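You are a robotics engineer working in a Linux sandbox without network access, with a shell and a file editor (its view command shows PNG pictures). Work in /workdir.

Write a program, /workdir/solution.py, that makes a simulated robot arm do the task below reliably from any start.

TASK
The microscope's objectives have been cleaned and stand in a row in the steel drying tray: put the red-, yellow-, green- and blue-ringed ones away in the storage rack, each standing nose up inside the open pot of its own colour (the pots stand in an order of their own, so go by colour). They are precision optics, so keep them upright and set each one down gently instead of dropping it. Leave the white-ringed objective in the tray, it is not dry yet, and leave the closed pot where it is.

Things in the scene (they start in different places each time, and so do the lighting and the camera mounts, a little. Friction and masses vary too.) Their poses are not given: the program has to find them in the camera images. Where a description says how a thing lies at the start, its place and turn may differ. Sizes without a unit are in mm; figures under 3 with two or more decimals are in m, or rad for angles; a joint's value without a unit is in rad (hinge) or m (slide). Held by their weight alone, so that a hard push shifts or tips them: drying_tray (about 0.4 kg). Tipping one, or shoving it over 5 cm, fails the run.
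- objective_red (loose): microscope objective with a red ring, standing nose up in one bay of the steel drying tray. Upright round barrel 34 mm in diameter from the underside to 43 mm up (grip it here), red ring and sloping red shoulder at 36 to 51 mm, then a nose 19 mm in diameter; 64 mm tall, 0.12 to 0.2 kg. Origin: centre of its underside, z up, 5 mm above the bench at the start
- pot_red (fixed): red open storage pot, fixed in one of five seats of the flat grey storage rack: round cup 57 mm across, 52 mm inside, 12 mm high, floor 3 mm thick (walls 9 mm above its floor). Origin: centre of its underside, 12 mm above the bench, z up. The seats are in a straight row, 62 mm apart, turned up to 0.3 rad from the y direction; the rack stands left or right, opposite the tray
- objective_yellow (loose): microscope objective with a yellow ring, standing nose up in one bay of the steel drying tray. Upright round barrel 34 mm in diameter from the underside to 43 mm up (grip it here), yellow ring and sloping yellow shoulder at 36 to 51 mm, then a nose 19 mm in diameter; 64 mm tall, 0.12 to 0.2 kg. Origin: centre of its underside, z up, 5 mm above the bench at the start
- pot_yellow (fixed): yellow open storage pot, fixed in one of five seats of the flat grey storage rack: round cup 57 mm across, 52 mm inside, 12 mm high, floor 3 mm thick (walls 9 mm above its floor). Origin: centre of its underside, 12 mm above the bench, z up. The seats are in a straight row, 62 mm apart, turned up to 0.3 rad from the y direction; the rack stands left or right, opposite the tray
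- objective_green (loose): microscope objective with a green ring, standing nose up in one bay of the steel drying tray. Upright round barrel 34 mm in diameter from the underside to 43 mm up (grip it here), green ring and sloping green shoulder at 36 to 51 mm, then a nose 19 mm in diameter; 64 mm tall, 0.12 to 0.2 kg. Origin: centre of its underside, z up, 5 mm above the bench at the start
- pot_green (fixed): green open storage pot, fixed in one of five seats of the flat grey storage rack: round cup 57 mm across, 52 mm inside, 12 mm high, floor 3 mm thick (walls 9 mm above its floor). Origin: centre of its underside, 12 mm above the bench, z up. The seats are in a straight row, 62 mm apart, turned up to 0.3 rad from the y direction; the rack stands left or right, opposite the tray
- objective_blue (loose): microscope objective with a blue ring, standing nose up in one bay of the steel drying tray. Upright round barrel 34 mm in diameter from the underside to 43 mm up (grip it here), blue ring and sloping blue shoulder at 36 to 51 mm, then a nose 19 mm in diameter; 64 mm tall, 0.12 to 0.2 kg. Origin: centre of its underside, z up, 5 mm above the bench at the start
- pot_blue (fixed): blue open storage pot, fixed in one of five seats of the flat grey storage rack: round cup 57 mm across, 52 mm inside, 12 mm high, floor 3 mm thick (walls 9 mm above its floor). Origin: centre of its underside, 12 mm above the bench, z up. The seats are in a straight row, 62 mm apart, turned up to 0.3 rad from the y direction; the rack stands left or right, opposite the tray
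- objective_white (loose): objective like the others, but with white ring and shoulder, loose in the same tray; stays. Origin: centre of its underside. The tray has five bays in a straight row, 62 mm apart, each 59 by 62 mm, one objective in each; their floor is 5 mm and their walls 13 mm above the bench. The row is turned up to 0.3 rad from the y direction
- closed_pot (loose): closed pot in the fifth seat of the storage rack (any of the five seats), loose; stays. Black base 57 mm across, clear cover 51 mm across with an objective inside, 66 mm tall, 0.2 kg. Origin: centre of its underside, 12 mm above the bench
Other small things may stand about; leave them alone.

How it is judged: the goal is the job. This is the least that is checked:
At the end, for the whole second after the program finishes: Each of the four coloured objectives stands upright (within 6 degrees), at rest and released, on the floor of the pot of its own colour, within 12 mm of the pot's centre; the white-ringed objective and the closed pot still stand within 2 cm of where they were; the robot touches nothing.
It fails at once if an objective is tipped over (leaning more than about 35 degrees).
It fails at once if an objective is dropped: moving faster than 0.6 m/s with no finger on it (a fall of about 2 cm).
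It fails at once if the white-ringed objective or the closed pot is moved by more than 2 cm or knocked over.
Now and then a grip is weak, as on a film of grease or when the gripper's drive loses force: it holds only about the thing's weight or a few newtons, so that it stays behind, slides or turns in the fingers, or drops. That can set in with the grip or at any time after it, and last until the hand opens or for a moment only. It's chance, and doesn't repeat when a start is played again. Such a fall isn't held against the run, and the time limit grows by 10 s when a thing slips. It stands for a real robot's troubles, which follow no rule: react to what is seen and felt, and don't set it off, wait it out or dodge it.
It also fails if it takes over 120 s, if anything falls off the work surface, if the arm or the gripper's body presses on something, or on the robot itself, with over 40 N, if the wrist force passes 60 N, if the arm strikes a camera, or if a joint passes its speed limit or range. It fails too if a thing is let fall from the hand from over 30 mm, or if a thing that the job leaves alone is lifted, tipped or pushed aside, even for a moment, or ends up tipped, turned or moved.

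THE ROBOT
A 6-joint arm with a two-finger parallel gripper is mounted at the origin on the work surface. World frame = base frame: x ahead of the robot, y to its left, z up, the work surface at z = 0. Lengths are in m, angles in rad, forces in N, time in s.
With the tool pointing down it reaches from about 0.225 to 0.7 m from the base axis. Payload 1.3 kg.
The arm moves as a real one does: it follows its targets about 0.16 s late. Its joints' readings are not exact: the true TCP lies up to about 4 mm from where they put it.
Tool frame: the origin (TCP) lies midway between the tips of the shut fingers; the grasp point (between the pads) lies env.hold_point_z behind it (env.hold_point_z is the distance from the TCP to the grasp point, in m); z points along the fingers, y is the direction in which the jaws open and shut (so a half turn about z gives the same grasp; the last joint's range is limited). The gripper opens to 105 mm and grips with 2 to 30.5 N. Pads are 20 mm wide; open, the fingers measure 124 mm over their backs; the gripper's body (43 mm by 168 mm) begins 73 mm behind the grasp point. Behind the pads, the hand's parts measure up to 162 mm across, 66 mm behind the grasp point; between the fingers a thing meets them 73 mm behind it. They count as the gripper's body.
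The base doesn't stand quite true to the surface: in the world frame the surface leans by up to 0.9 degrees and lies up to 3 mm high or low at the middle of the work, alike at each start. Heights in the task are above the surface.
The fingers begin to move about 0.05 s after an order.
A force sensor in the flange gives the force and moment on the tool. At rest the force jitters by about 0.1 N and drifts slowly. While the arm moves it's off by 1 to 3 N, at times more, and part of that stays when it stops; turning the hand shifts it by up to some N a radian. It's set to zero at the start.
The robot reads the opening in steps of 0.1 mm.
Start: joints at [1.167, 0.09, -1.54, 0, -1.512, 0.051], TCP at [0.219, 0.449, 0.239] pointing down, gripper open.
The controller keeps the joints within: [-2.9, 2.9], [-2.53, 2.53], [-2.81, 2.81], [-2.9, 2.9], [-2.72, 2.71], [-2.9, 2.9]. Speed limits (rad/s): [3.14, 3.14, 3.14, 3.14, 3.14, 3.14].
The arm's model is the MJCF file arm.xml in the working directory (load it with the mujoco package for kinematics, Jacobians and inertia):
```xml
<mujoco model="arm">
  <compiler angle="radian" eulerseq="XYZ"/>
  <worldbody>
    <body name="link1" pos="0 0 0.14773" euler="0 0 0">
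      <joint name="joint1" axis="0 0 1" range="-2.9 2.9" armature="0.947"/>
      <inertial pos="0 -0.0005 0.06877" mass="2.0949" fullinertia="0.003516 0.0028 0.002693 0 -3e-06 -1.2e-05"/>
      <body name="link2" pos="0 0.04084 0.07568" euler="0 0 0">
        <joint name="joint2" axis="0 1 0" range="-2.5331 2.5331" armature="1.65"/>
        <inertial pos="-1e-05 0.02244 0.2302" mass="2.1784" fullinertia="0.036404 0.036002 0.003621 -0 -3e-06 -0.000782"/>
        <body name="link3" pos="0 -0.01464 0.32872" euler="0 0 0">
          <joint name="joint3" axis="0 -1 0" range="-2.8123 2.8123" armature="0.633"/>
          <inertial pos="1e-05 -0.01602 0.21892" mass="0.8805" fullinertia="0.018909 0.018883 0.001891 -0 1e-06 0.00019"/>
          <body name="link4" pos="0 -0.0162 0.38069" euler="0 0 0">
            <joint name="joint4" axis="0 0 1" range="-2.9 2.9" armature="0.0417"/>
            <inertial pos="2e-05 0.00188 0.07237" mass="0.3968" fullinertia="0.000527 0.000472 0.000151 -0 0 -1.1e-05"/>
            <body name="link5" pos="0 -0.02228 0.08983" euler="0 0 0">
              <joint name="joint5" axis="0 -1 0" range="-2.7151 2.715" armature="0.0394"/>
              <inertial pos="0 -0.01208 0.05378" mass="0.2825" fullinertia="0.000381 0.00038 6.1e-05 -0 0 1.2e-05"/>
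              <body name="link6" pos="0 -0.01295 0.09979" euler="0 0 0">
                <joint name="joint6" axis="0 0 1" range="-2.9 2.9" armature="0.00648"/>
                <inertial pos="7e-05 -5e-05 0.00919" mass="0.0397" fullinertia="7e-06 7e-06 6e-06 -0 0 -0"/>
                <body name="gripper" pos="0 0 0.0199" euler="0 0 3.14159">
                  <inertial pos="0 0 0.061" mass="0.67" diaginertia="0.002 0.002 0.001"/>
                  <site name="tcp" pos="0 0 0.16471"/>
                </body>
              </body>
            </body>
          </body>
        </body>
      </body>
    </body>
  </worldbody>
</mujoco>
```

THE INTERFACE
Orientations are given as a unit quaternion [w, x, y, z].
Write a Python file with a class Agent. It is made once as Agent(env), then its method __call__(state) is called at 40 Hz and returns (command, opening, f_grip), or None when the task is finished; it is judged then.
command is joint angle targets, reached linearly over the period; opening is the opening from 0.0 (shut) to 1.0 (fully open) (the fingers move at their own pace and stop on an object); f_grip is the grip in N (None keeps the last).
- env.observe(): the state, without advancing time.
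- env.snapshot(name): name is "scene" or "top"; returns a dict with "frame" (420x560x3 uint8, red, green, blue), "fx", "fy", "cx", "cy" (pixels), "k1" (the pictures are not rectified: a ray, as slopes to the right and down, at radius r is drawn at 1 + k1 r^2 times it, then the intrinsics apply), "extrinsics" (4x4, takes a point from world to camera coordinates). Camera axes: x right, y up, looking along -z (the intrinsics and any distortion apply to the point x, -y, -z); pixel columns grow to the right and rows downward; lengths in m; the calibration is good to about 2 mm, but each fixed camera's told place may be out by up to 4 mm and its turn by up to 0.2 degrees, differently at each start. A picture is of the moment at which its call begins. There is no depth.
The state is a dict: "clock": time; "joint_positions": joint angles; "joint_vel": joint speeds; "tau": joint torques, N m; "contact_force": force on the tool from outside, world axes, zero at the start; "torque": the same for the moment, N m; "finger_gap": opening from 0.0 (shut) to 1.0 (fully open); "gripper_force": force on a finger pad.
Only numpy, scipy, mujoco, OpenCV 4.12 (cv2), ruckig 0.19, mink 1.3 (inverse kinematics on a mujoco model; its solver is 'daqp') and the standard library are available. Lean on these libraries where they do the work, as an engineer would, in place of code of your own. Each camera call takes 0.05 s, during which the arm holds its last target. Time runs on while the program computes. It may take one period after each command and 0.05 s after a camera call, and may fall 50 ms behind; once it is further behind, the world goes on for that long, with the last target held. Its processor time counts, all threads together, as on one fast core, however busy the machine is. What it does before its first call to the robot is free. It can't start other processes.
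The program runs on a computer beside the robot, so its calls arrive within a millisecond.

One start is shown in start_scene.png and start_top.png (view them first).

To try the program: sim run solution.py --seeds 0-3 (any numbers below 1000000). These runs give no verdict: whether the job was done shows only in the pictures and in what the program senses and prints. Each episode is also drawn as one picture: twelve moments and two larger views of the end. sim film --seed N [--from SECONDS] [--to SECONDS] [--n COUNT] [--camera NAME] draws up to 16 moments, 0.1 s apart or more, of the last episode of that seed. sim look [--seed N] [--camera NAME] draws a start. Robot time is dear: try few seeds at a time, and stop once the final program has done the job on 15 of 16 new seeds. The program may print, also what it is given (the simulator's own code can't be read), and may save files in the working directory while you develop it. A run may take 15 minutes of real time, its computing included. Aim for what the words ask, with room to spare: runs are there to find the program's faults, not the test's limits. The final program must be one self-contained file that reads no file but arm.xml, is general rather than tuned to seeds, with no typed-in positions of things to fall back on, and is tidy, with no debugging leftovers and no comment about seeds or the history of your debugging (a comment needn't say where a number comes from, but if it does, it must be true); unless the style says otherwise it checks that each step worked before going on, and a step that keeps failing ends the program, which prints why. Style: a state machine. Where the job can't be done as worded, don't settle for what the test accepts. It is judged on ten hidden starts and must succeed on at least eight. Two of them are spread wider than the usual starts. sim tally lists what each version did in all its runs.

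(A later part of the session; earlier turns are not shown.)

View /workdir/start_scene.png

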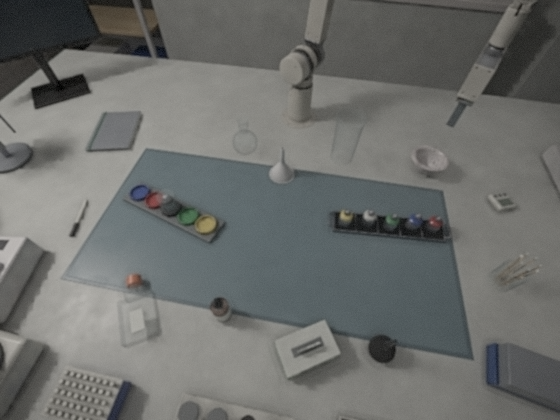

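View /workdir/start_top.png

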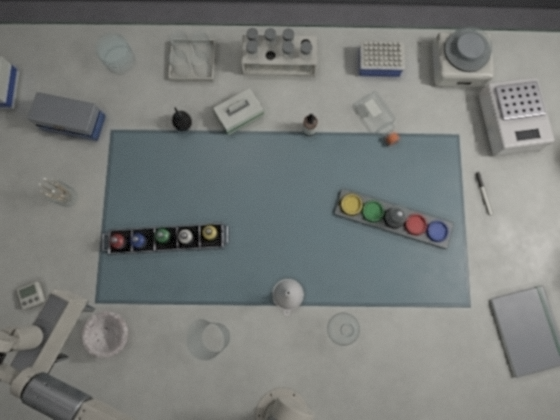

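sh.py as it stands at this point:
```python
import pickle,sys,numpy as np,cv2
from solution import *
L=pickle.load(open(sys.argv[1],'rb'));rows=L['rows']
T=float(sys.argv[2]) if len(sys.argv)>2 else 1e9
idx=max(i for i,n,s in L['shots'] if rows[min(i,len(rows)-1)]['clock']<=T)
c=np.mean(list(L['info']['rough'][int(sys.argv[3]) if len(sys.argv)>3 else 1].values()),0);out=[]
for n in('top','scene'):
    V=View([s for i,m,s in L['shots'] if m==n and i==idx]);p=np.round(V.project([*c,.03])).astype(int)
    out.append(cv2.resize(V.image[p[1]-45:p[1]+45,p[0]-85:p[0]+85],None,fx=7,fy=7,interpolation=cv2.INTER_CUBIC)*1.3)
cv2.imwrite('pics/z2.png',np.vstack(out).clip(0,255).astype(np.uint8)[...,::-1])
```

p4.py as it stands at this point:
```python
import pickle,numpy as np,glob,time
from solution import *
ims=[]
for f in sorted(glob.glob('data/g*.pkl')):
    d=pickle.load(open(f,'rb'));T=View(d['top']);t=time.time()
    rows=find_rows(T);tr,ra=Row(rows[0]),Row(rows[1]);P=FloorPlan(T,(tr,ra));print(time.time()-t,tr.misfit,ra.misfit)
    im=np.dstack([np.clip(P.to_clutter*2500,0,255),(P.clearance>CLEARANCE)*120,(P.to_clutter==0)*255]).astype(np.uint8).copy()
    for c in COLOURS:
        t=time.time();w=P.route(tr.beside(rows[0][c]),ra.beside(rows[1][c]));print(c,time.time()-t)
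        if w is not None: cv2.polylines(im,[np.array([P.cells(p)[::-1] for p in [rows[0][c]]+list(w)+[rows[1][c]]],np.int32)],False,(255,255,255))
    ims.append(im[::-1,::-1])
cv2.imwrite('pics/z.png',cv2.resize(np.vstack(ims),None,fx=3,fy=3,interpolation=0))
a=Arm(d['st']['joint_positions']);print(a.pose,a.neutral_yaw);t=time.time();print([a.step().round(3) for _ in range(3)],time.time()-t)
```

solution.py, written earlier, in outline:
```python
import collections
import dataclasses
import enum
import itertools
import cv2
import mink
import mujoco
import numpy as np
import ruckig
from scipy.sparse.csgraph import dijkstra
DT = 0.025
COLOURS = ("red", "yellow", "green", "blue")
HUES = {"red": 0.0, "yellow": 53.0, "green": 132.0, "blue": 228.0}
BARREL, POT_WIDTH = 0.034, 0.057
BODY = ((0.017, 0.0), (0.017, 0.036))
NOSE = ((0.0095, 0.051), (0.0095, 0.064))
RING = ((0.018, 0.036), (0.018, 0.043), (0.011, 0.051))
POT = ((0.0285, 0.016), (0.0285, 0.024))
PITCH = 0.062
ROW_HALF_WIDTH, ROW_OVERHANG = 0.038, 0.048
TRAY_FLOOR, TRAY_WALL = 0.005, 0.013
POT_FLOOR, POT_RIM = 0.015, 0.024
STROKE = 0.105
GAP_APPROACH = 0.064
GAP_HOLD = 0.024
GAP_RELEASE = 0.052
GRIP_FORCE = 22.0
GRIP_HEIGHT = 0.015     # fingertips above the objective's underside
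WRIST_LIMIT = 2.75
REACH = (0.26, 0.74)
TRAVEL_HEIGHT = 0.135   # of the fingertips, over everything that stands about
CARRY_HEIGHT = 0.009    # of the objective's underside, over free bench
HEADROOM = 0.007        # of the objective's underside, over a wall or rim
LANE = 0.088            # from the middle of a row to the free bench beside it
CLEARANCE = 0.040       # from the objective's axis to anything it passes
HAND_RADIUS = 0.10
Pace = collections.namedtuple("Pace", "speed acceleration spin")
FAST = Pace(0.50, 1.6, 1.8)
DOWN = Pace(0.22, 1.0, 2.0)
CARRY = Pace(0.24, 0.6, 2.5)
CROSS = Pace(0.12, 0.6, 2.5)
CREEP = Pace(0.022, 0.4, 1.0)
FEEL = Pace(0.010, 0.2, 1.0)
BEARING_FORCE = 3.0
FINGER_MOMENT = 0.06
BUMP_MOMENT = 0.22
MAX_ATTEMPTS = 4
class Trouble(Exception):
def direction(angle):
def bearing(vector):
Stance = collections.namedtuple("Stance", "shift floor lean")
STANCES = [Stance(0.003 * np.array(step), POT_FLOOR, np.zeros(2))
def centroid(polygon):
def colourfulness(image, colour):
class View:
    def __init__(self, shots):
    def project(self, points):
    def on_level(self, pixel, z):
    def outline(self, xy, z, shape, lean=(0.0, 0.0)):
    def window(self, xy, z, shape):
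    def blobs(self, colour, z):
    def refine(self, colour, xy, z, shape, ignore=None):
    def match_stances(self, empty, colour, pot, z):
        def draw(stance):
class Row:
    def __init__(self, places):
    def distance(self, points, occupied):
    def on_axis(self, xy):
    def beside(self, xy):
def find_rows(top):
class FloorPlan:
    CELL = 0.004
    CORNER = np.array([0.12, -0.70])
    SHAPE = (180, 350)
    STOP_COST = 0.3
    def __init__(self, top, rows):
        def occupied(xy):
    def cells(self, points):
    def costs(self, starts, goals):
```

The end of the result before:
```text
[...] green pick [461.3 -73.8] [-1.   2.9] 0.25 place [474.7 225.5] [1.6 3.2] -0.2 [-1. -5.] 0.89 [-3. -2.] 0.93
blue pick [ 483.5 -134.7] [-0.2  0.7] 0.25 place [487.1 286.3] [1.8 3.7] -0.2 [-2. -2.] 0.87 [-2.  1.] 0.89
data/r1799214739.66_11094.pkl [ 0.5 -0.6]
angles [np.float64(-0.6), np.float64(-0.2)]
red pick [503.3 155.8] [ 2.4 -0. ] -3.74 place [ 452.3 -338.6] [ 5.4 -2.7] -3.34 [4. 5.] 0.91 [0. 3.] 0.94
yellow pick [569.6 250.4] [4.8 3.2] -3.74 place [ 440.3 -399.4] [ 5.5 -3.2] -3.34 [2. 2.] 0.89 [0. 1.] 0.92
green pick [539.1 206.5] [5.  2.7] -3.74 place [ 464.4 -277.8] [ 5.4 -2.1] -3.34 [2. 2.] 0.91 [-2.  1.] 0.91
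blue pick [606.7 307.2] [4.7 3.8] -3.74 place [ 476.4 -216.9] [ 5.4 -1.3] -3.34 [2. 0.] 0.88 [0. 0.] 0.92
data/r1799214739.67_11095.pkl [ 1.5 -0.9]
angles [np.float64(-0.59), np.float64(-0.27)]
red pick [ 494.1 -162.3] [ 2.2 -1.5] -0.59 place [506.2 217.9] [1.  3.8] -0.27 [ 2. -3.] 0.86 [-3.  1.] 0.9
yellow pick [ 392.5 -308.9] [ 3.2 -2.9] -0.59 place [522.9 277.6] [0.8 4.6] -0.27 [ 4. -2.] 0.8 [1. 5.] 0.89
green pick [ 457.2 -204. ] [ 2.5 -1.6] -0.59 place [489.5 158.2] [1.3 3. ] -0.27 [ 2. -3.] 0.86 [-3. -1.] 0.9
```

```bash
cd /workdir; python sh.py data/r*11095.pkl 70; python pl.py data/r*11093.pkl.rows 51 60
```

View /workdir/pics/z2.png

View /workdir/pics/z.png

View /workdir/pics/film_11_5.png

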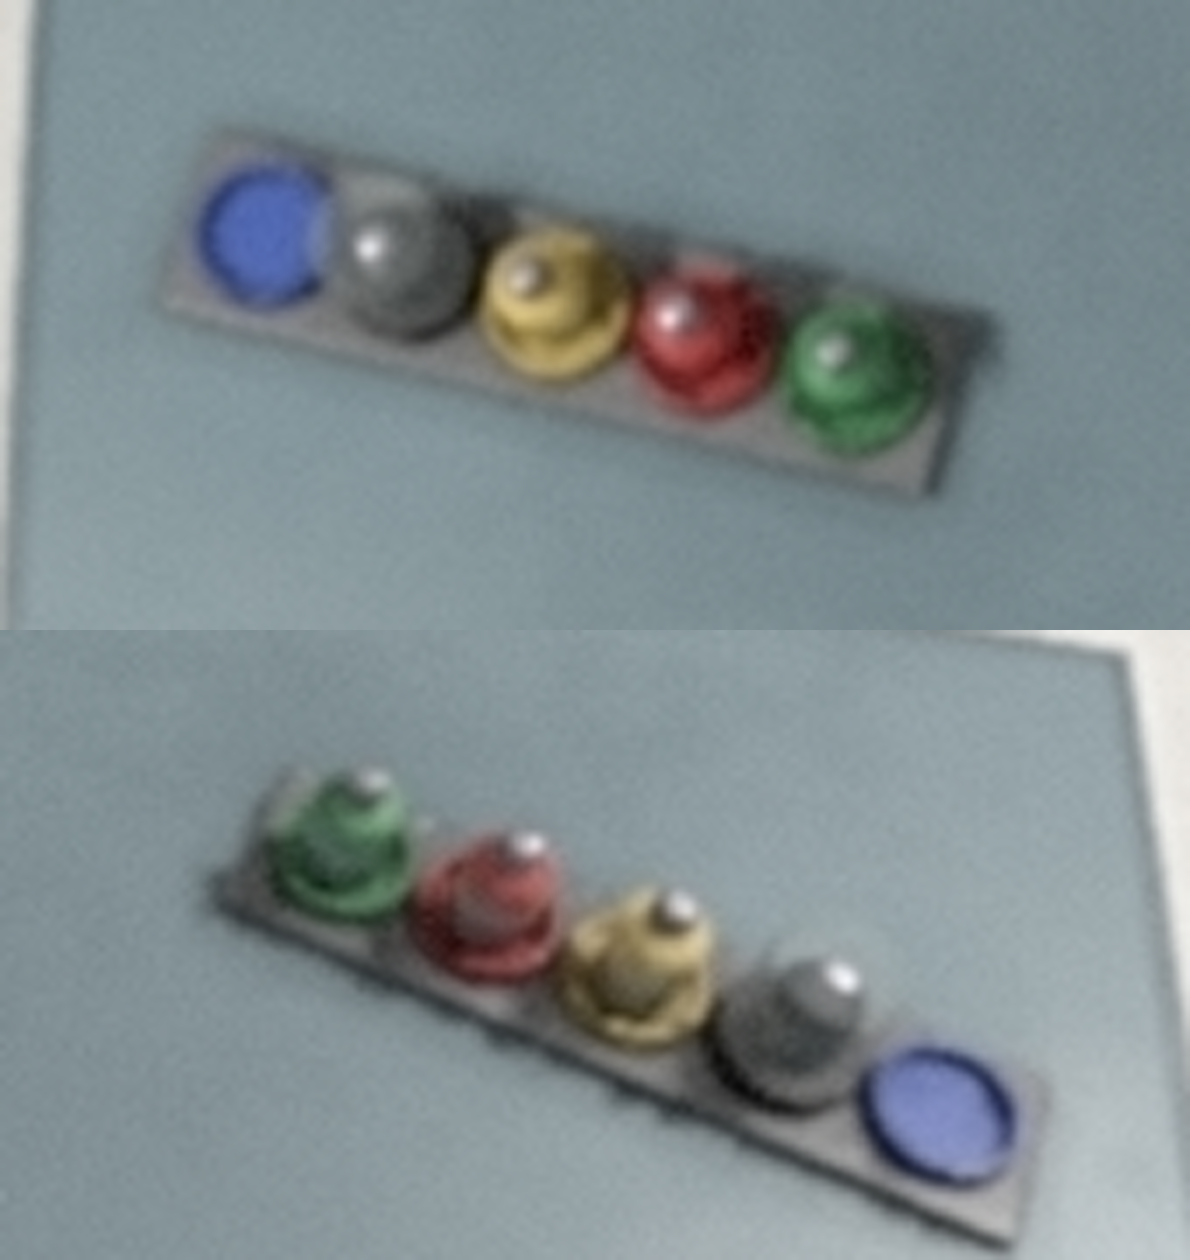

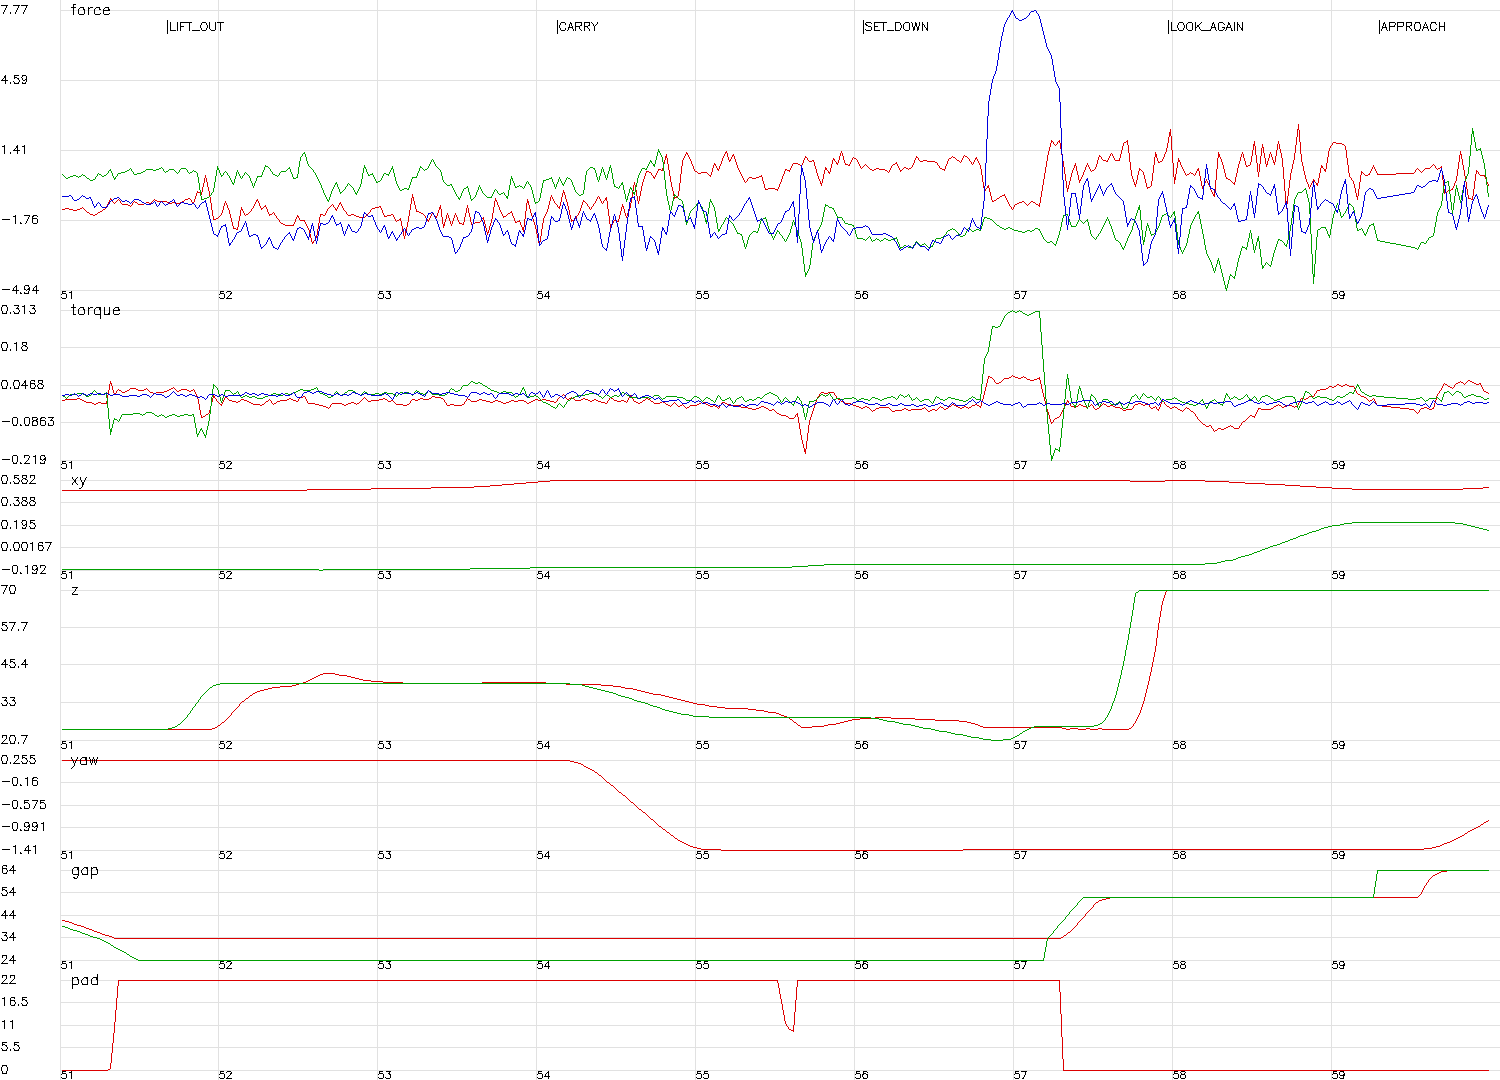

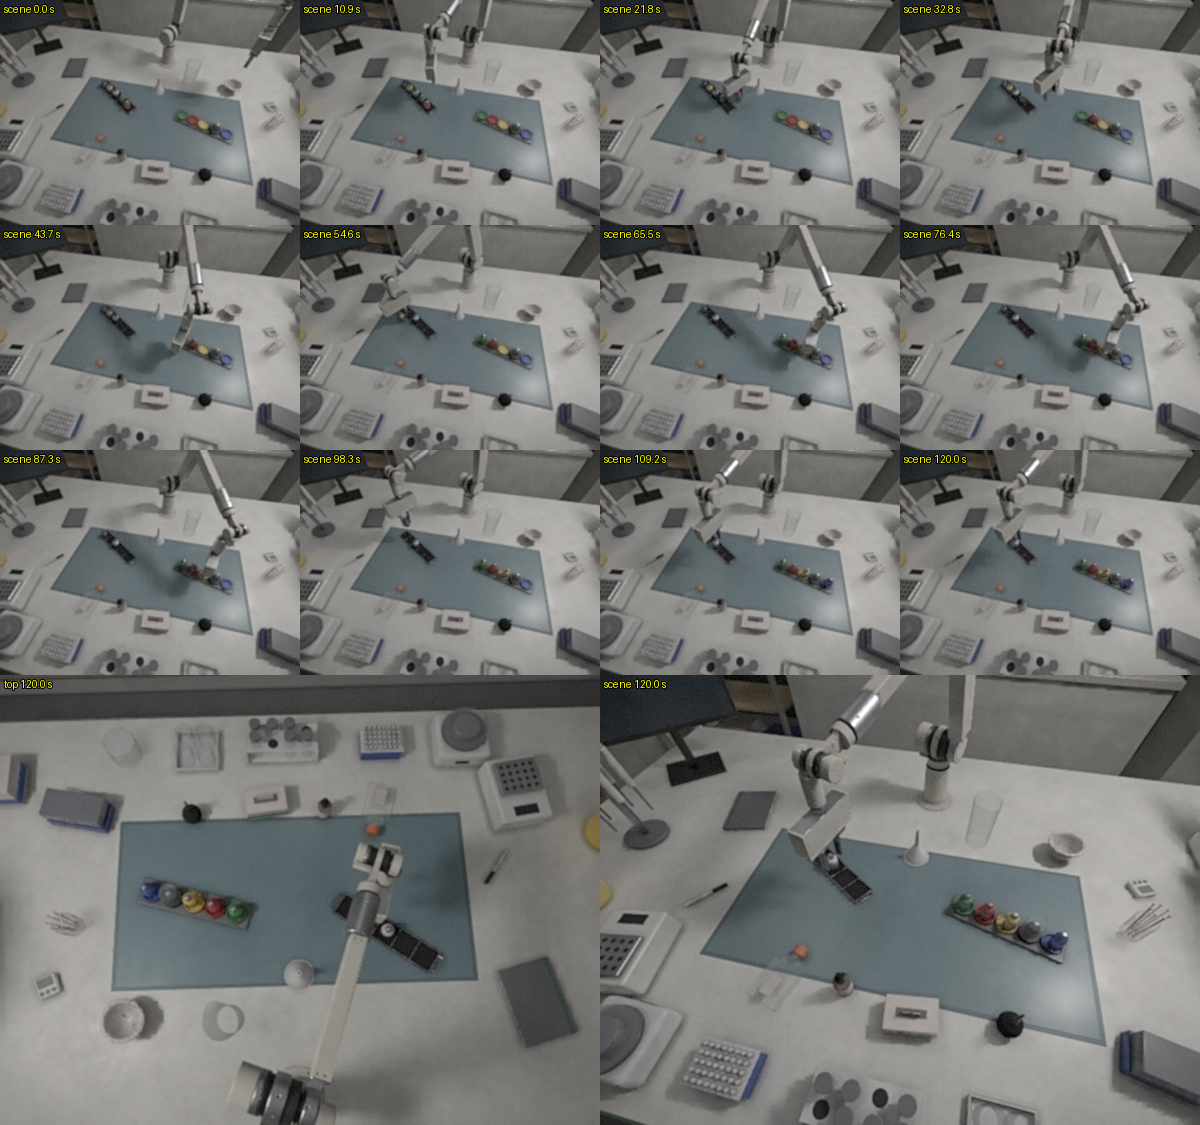

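```bash
cd /workdir; cat > chk2.py <<'E'
import glob,pickle,numpy as np,solution
from solution import *
orig=colourfulness
def mk(k,p=1): return lambda im,c: orig(im,c)*100/(im.max(-1)+k)
def mk2(k): return lambda im,c: orig(im,c)*100/(im.mean(-1)+k)
files=[('data/lean.pk',1e9)]+[(f,1e9) for f in sorted(glob.glob('old/*.pkl')+glob.glob('data/r*.pkl')) if '6058' not in f]+[(f,70) for f in glob.glob('*/r*11095.pkl')]
for name,fn in (('raw',orig),('n10',mk(10)),('n50',mk(50)),('m30',mk2(30))):
  print(name)
  for f,T in files:
    L=pickle.load(open(f,'rb'));R=L['rows'];I=L['info']
    idx=max(i for i,n,s in L['shots'] if R[min(i,len(R)-1)]['clock']<=T)
    V0=[View([s for i,m,s in L['shots'] if m==n][:3]) for n in('top','scene')]
    V1=[View([s for i,m,s in L['shots'] if m==n and i==idx]) for n in('top','scene')]
    o=[]
    for c in COLOURS:
        solution.colourfulness=orig
        P=[V0[k].refine(c,I['rough'][1][c],.004,POT) for k in (0,1)]
        solution.colourfulness=fn
        m=np.mean([V1[k].match_stances(V0[k],c,P[k],.004) for k in (0,1) if P[k] is not None],0)
        o.append(f"{c[0]} {m.max():.2f} {m[37:].max()-m[:37].max():+.2f}")
    print('  ',f[-10:],*o,sep=' | ')
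E
python chk2.py
cat > p4.py <<'E'
import pickle,numpy as np,glob,time,sys
from solution import *
ims=[]
for f in sys.argv[1:]:
    L=pickle.load(open(f,'rb'));T=View([s for i,m,s in L['shots'] if m=='top'][:3])
    rows=find_rows(T);tr,ra=Row(rows[0]),Row(rows[1]);P=FloorPlan(T,(tr,ra))
    px=T.project(np.dstack([P.grid,np.zeros(P.SHAPE)])).astype(np.float32);im=cv2.remap(T.image,px,None,1)[...,::-1].copy()
    im[P.clearance>CLEARANCE,1]+=40;im[P.to_clutter==0]=(0,0,255);im=im.clip(0,255).astype(np.uint8)
    for c in COLOURS:
        w=P.route(tr.beside(rows[0][c]),ra.beside(rows[1][c]))
        if w is not None: cv2.polylines(im,[np.array([P.cells(p)[::-1] for p in [rows[0][c]]+list(w)+[rows[1][c]]],np.int32)],False,(255,255,255))
        else: print(f,c,'no route')
    ims.append(im[::-1,::-1])
if len(ims)%2: ims.append(ims[0]*0)
cv2.imwrite('pics/z.png',cv2.resize(np.vstack([np.hstack(ims[i:i+2]) for i in range(0,len(ims),2)]),None,fx=2.2,fy=2.2,interpolation=0))
E
python p4.py data/r*.pkl old/*6055.pkl
```

View /workdir/pics/z.png

```text
raw
   | ta/lean.pk | r 0.90 +0.22 | y 0.92 +0.13 | g 0.89 +0.18 | b 0.89 -0.18
   | _11093.pkl | r 0.86 -0.03 | y 0.90 -0.09 | g 0.90 -0.10 | b 0.86 -0.07
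   | _11094.pkl | r 0.91 -0.10 | y 0.89 -0.08 | g 0.89 -0.08 | b 0.89 -0.04
   | _11095.pkl | r 0.86 -0.00 | y 0.82 -0.01 | g 0.87 -0.02 | b 0.86 +0.03
   | 7_6055.pkl | r 0.91 -0.10 | y 0.88 -0.01 | g 0.89 -0.02 | b 0.89 -0.05
   | 7_6056.pkl | r 0.89 -0.03 | y 0.91 -0.10 | g 0.90 -0.10 | b 0.87 -0.05
   | _11095.pkl | r 0.86 -0.00 | y 0.86 +0.01 | g 0.87 -0.02 | b 0.02 +0.01
n10
   | ta/lean.pk | r 0.82 +0.16 | y 0.85 +0.12 | g 0.82 +0.10 | b 0.73 -0.24
   | _11093.pkl | r 0.64 -0.02 | y 0.67 -0.02 | g 0.62 -0.01 | b 0.62 -0.05
   | _11094.pkl | r 0.85 -0.09 | y 0.72 -0.02 | g 0.83 -0.06 | b 0.72 +0.03
   | _11095.pkl | r 0.71 +0.04 | y 0.33 -0.04 | g 0.71 -0.01 | b 0.59 +0.11
   | 7_6055.pkl | r 0.82 -0.11 | y 0.60 -0.01 | g 0.77 -0.05 | b 0.82 -0.07
   | 7_6056.pkl | r 0.73 -0.03 | y 0.65 +0.02 | g 0.67 -0.02 | b 0.57 -0.03
   | _11095.pkl | r 0.69 +0.03 | y 0.49 -0.02 | g 0.72 -0.02 | b 0.01 -0.01
n50
   | ta/lean.pk | r 0.86 +0.18 | y 0.89 +0.13 | g 0.86 +0.14 | b 0.84 -0.25
   | _11093.pkl | r 0.81 -0.04 | y 0.81 -0.06 | g 0.82 -0.09 | b 0.80 -0.08
   | _11094.pkl | r 0.88 -0.10 | y 0.80 -0.05 | g 0.86 -0.07 | b 0.80 +0.00
   | _11095.pkl | r 0.83 +0.04 | y 0.57 -0.02 | g 0.81 +0.00 | b 0.72 +0.03
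   | 7_6055.pkl | r 0.88 -0.10 | y 0.76 -0.00 | g 0.85 -0.02 | b 0.89 -0.07
   | 7_6056.pkl | r 0.85 -0.03 | y 0.79 -0.04 | g 0.83 -0.07 | b 0.78 -0.05
   | _11095.pkl | r 0.82 +0.04 | y 0.71 +0.01 | g 0.82 +0.00 | b 0.01 -0.01
m30
   | ta/lean.pk | r 0.86 +0.19 | y 0.88 +0.13 | g 0.85 +0.13 | b 0.82 -0.26
   | _11093.pkl | r 0.77 -0.06 | y 0.78 -0.05 | g 0.76 -0.06 | b 0.74 -0.08
   | _11094.pkl | r 0.89 -0.11 | y 0.77 -0.03 | g 0.86 -0.07 | b 0.78 +0.02
   | _11095.pkl | r 0.82 +0.05 | y 0.49 -0.04 | g 0.80 -0.00 | b 0.67 +0.05
   | 7_6055.pkl | r 0.88 -0.11 | y 0.74 -0.02 | g 0.84 -0.03 | b 0.88 -0.08
   | 7_6056.pkl | r 0.83 -0.04 | y 0.75 -0.01 | g 0.78 -0.06 | b 0.72 -0.06
   | _11095.pkl | r 0.81 +0.05 | y 0.65 -0.02 | g 0.80 -0.00 | b 0.01 -0.00
```

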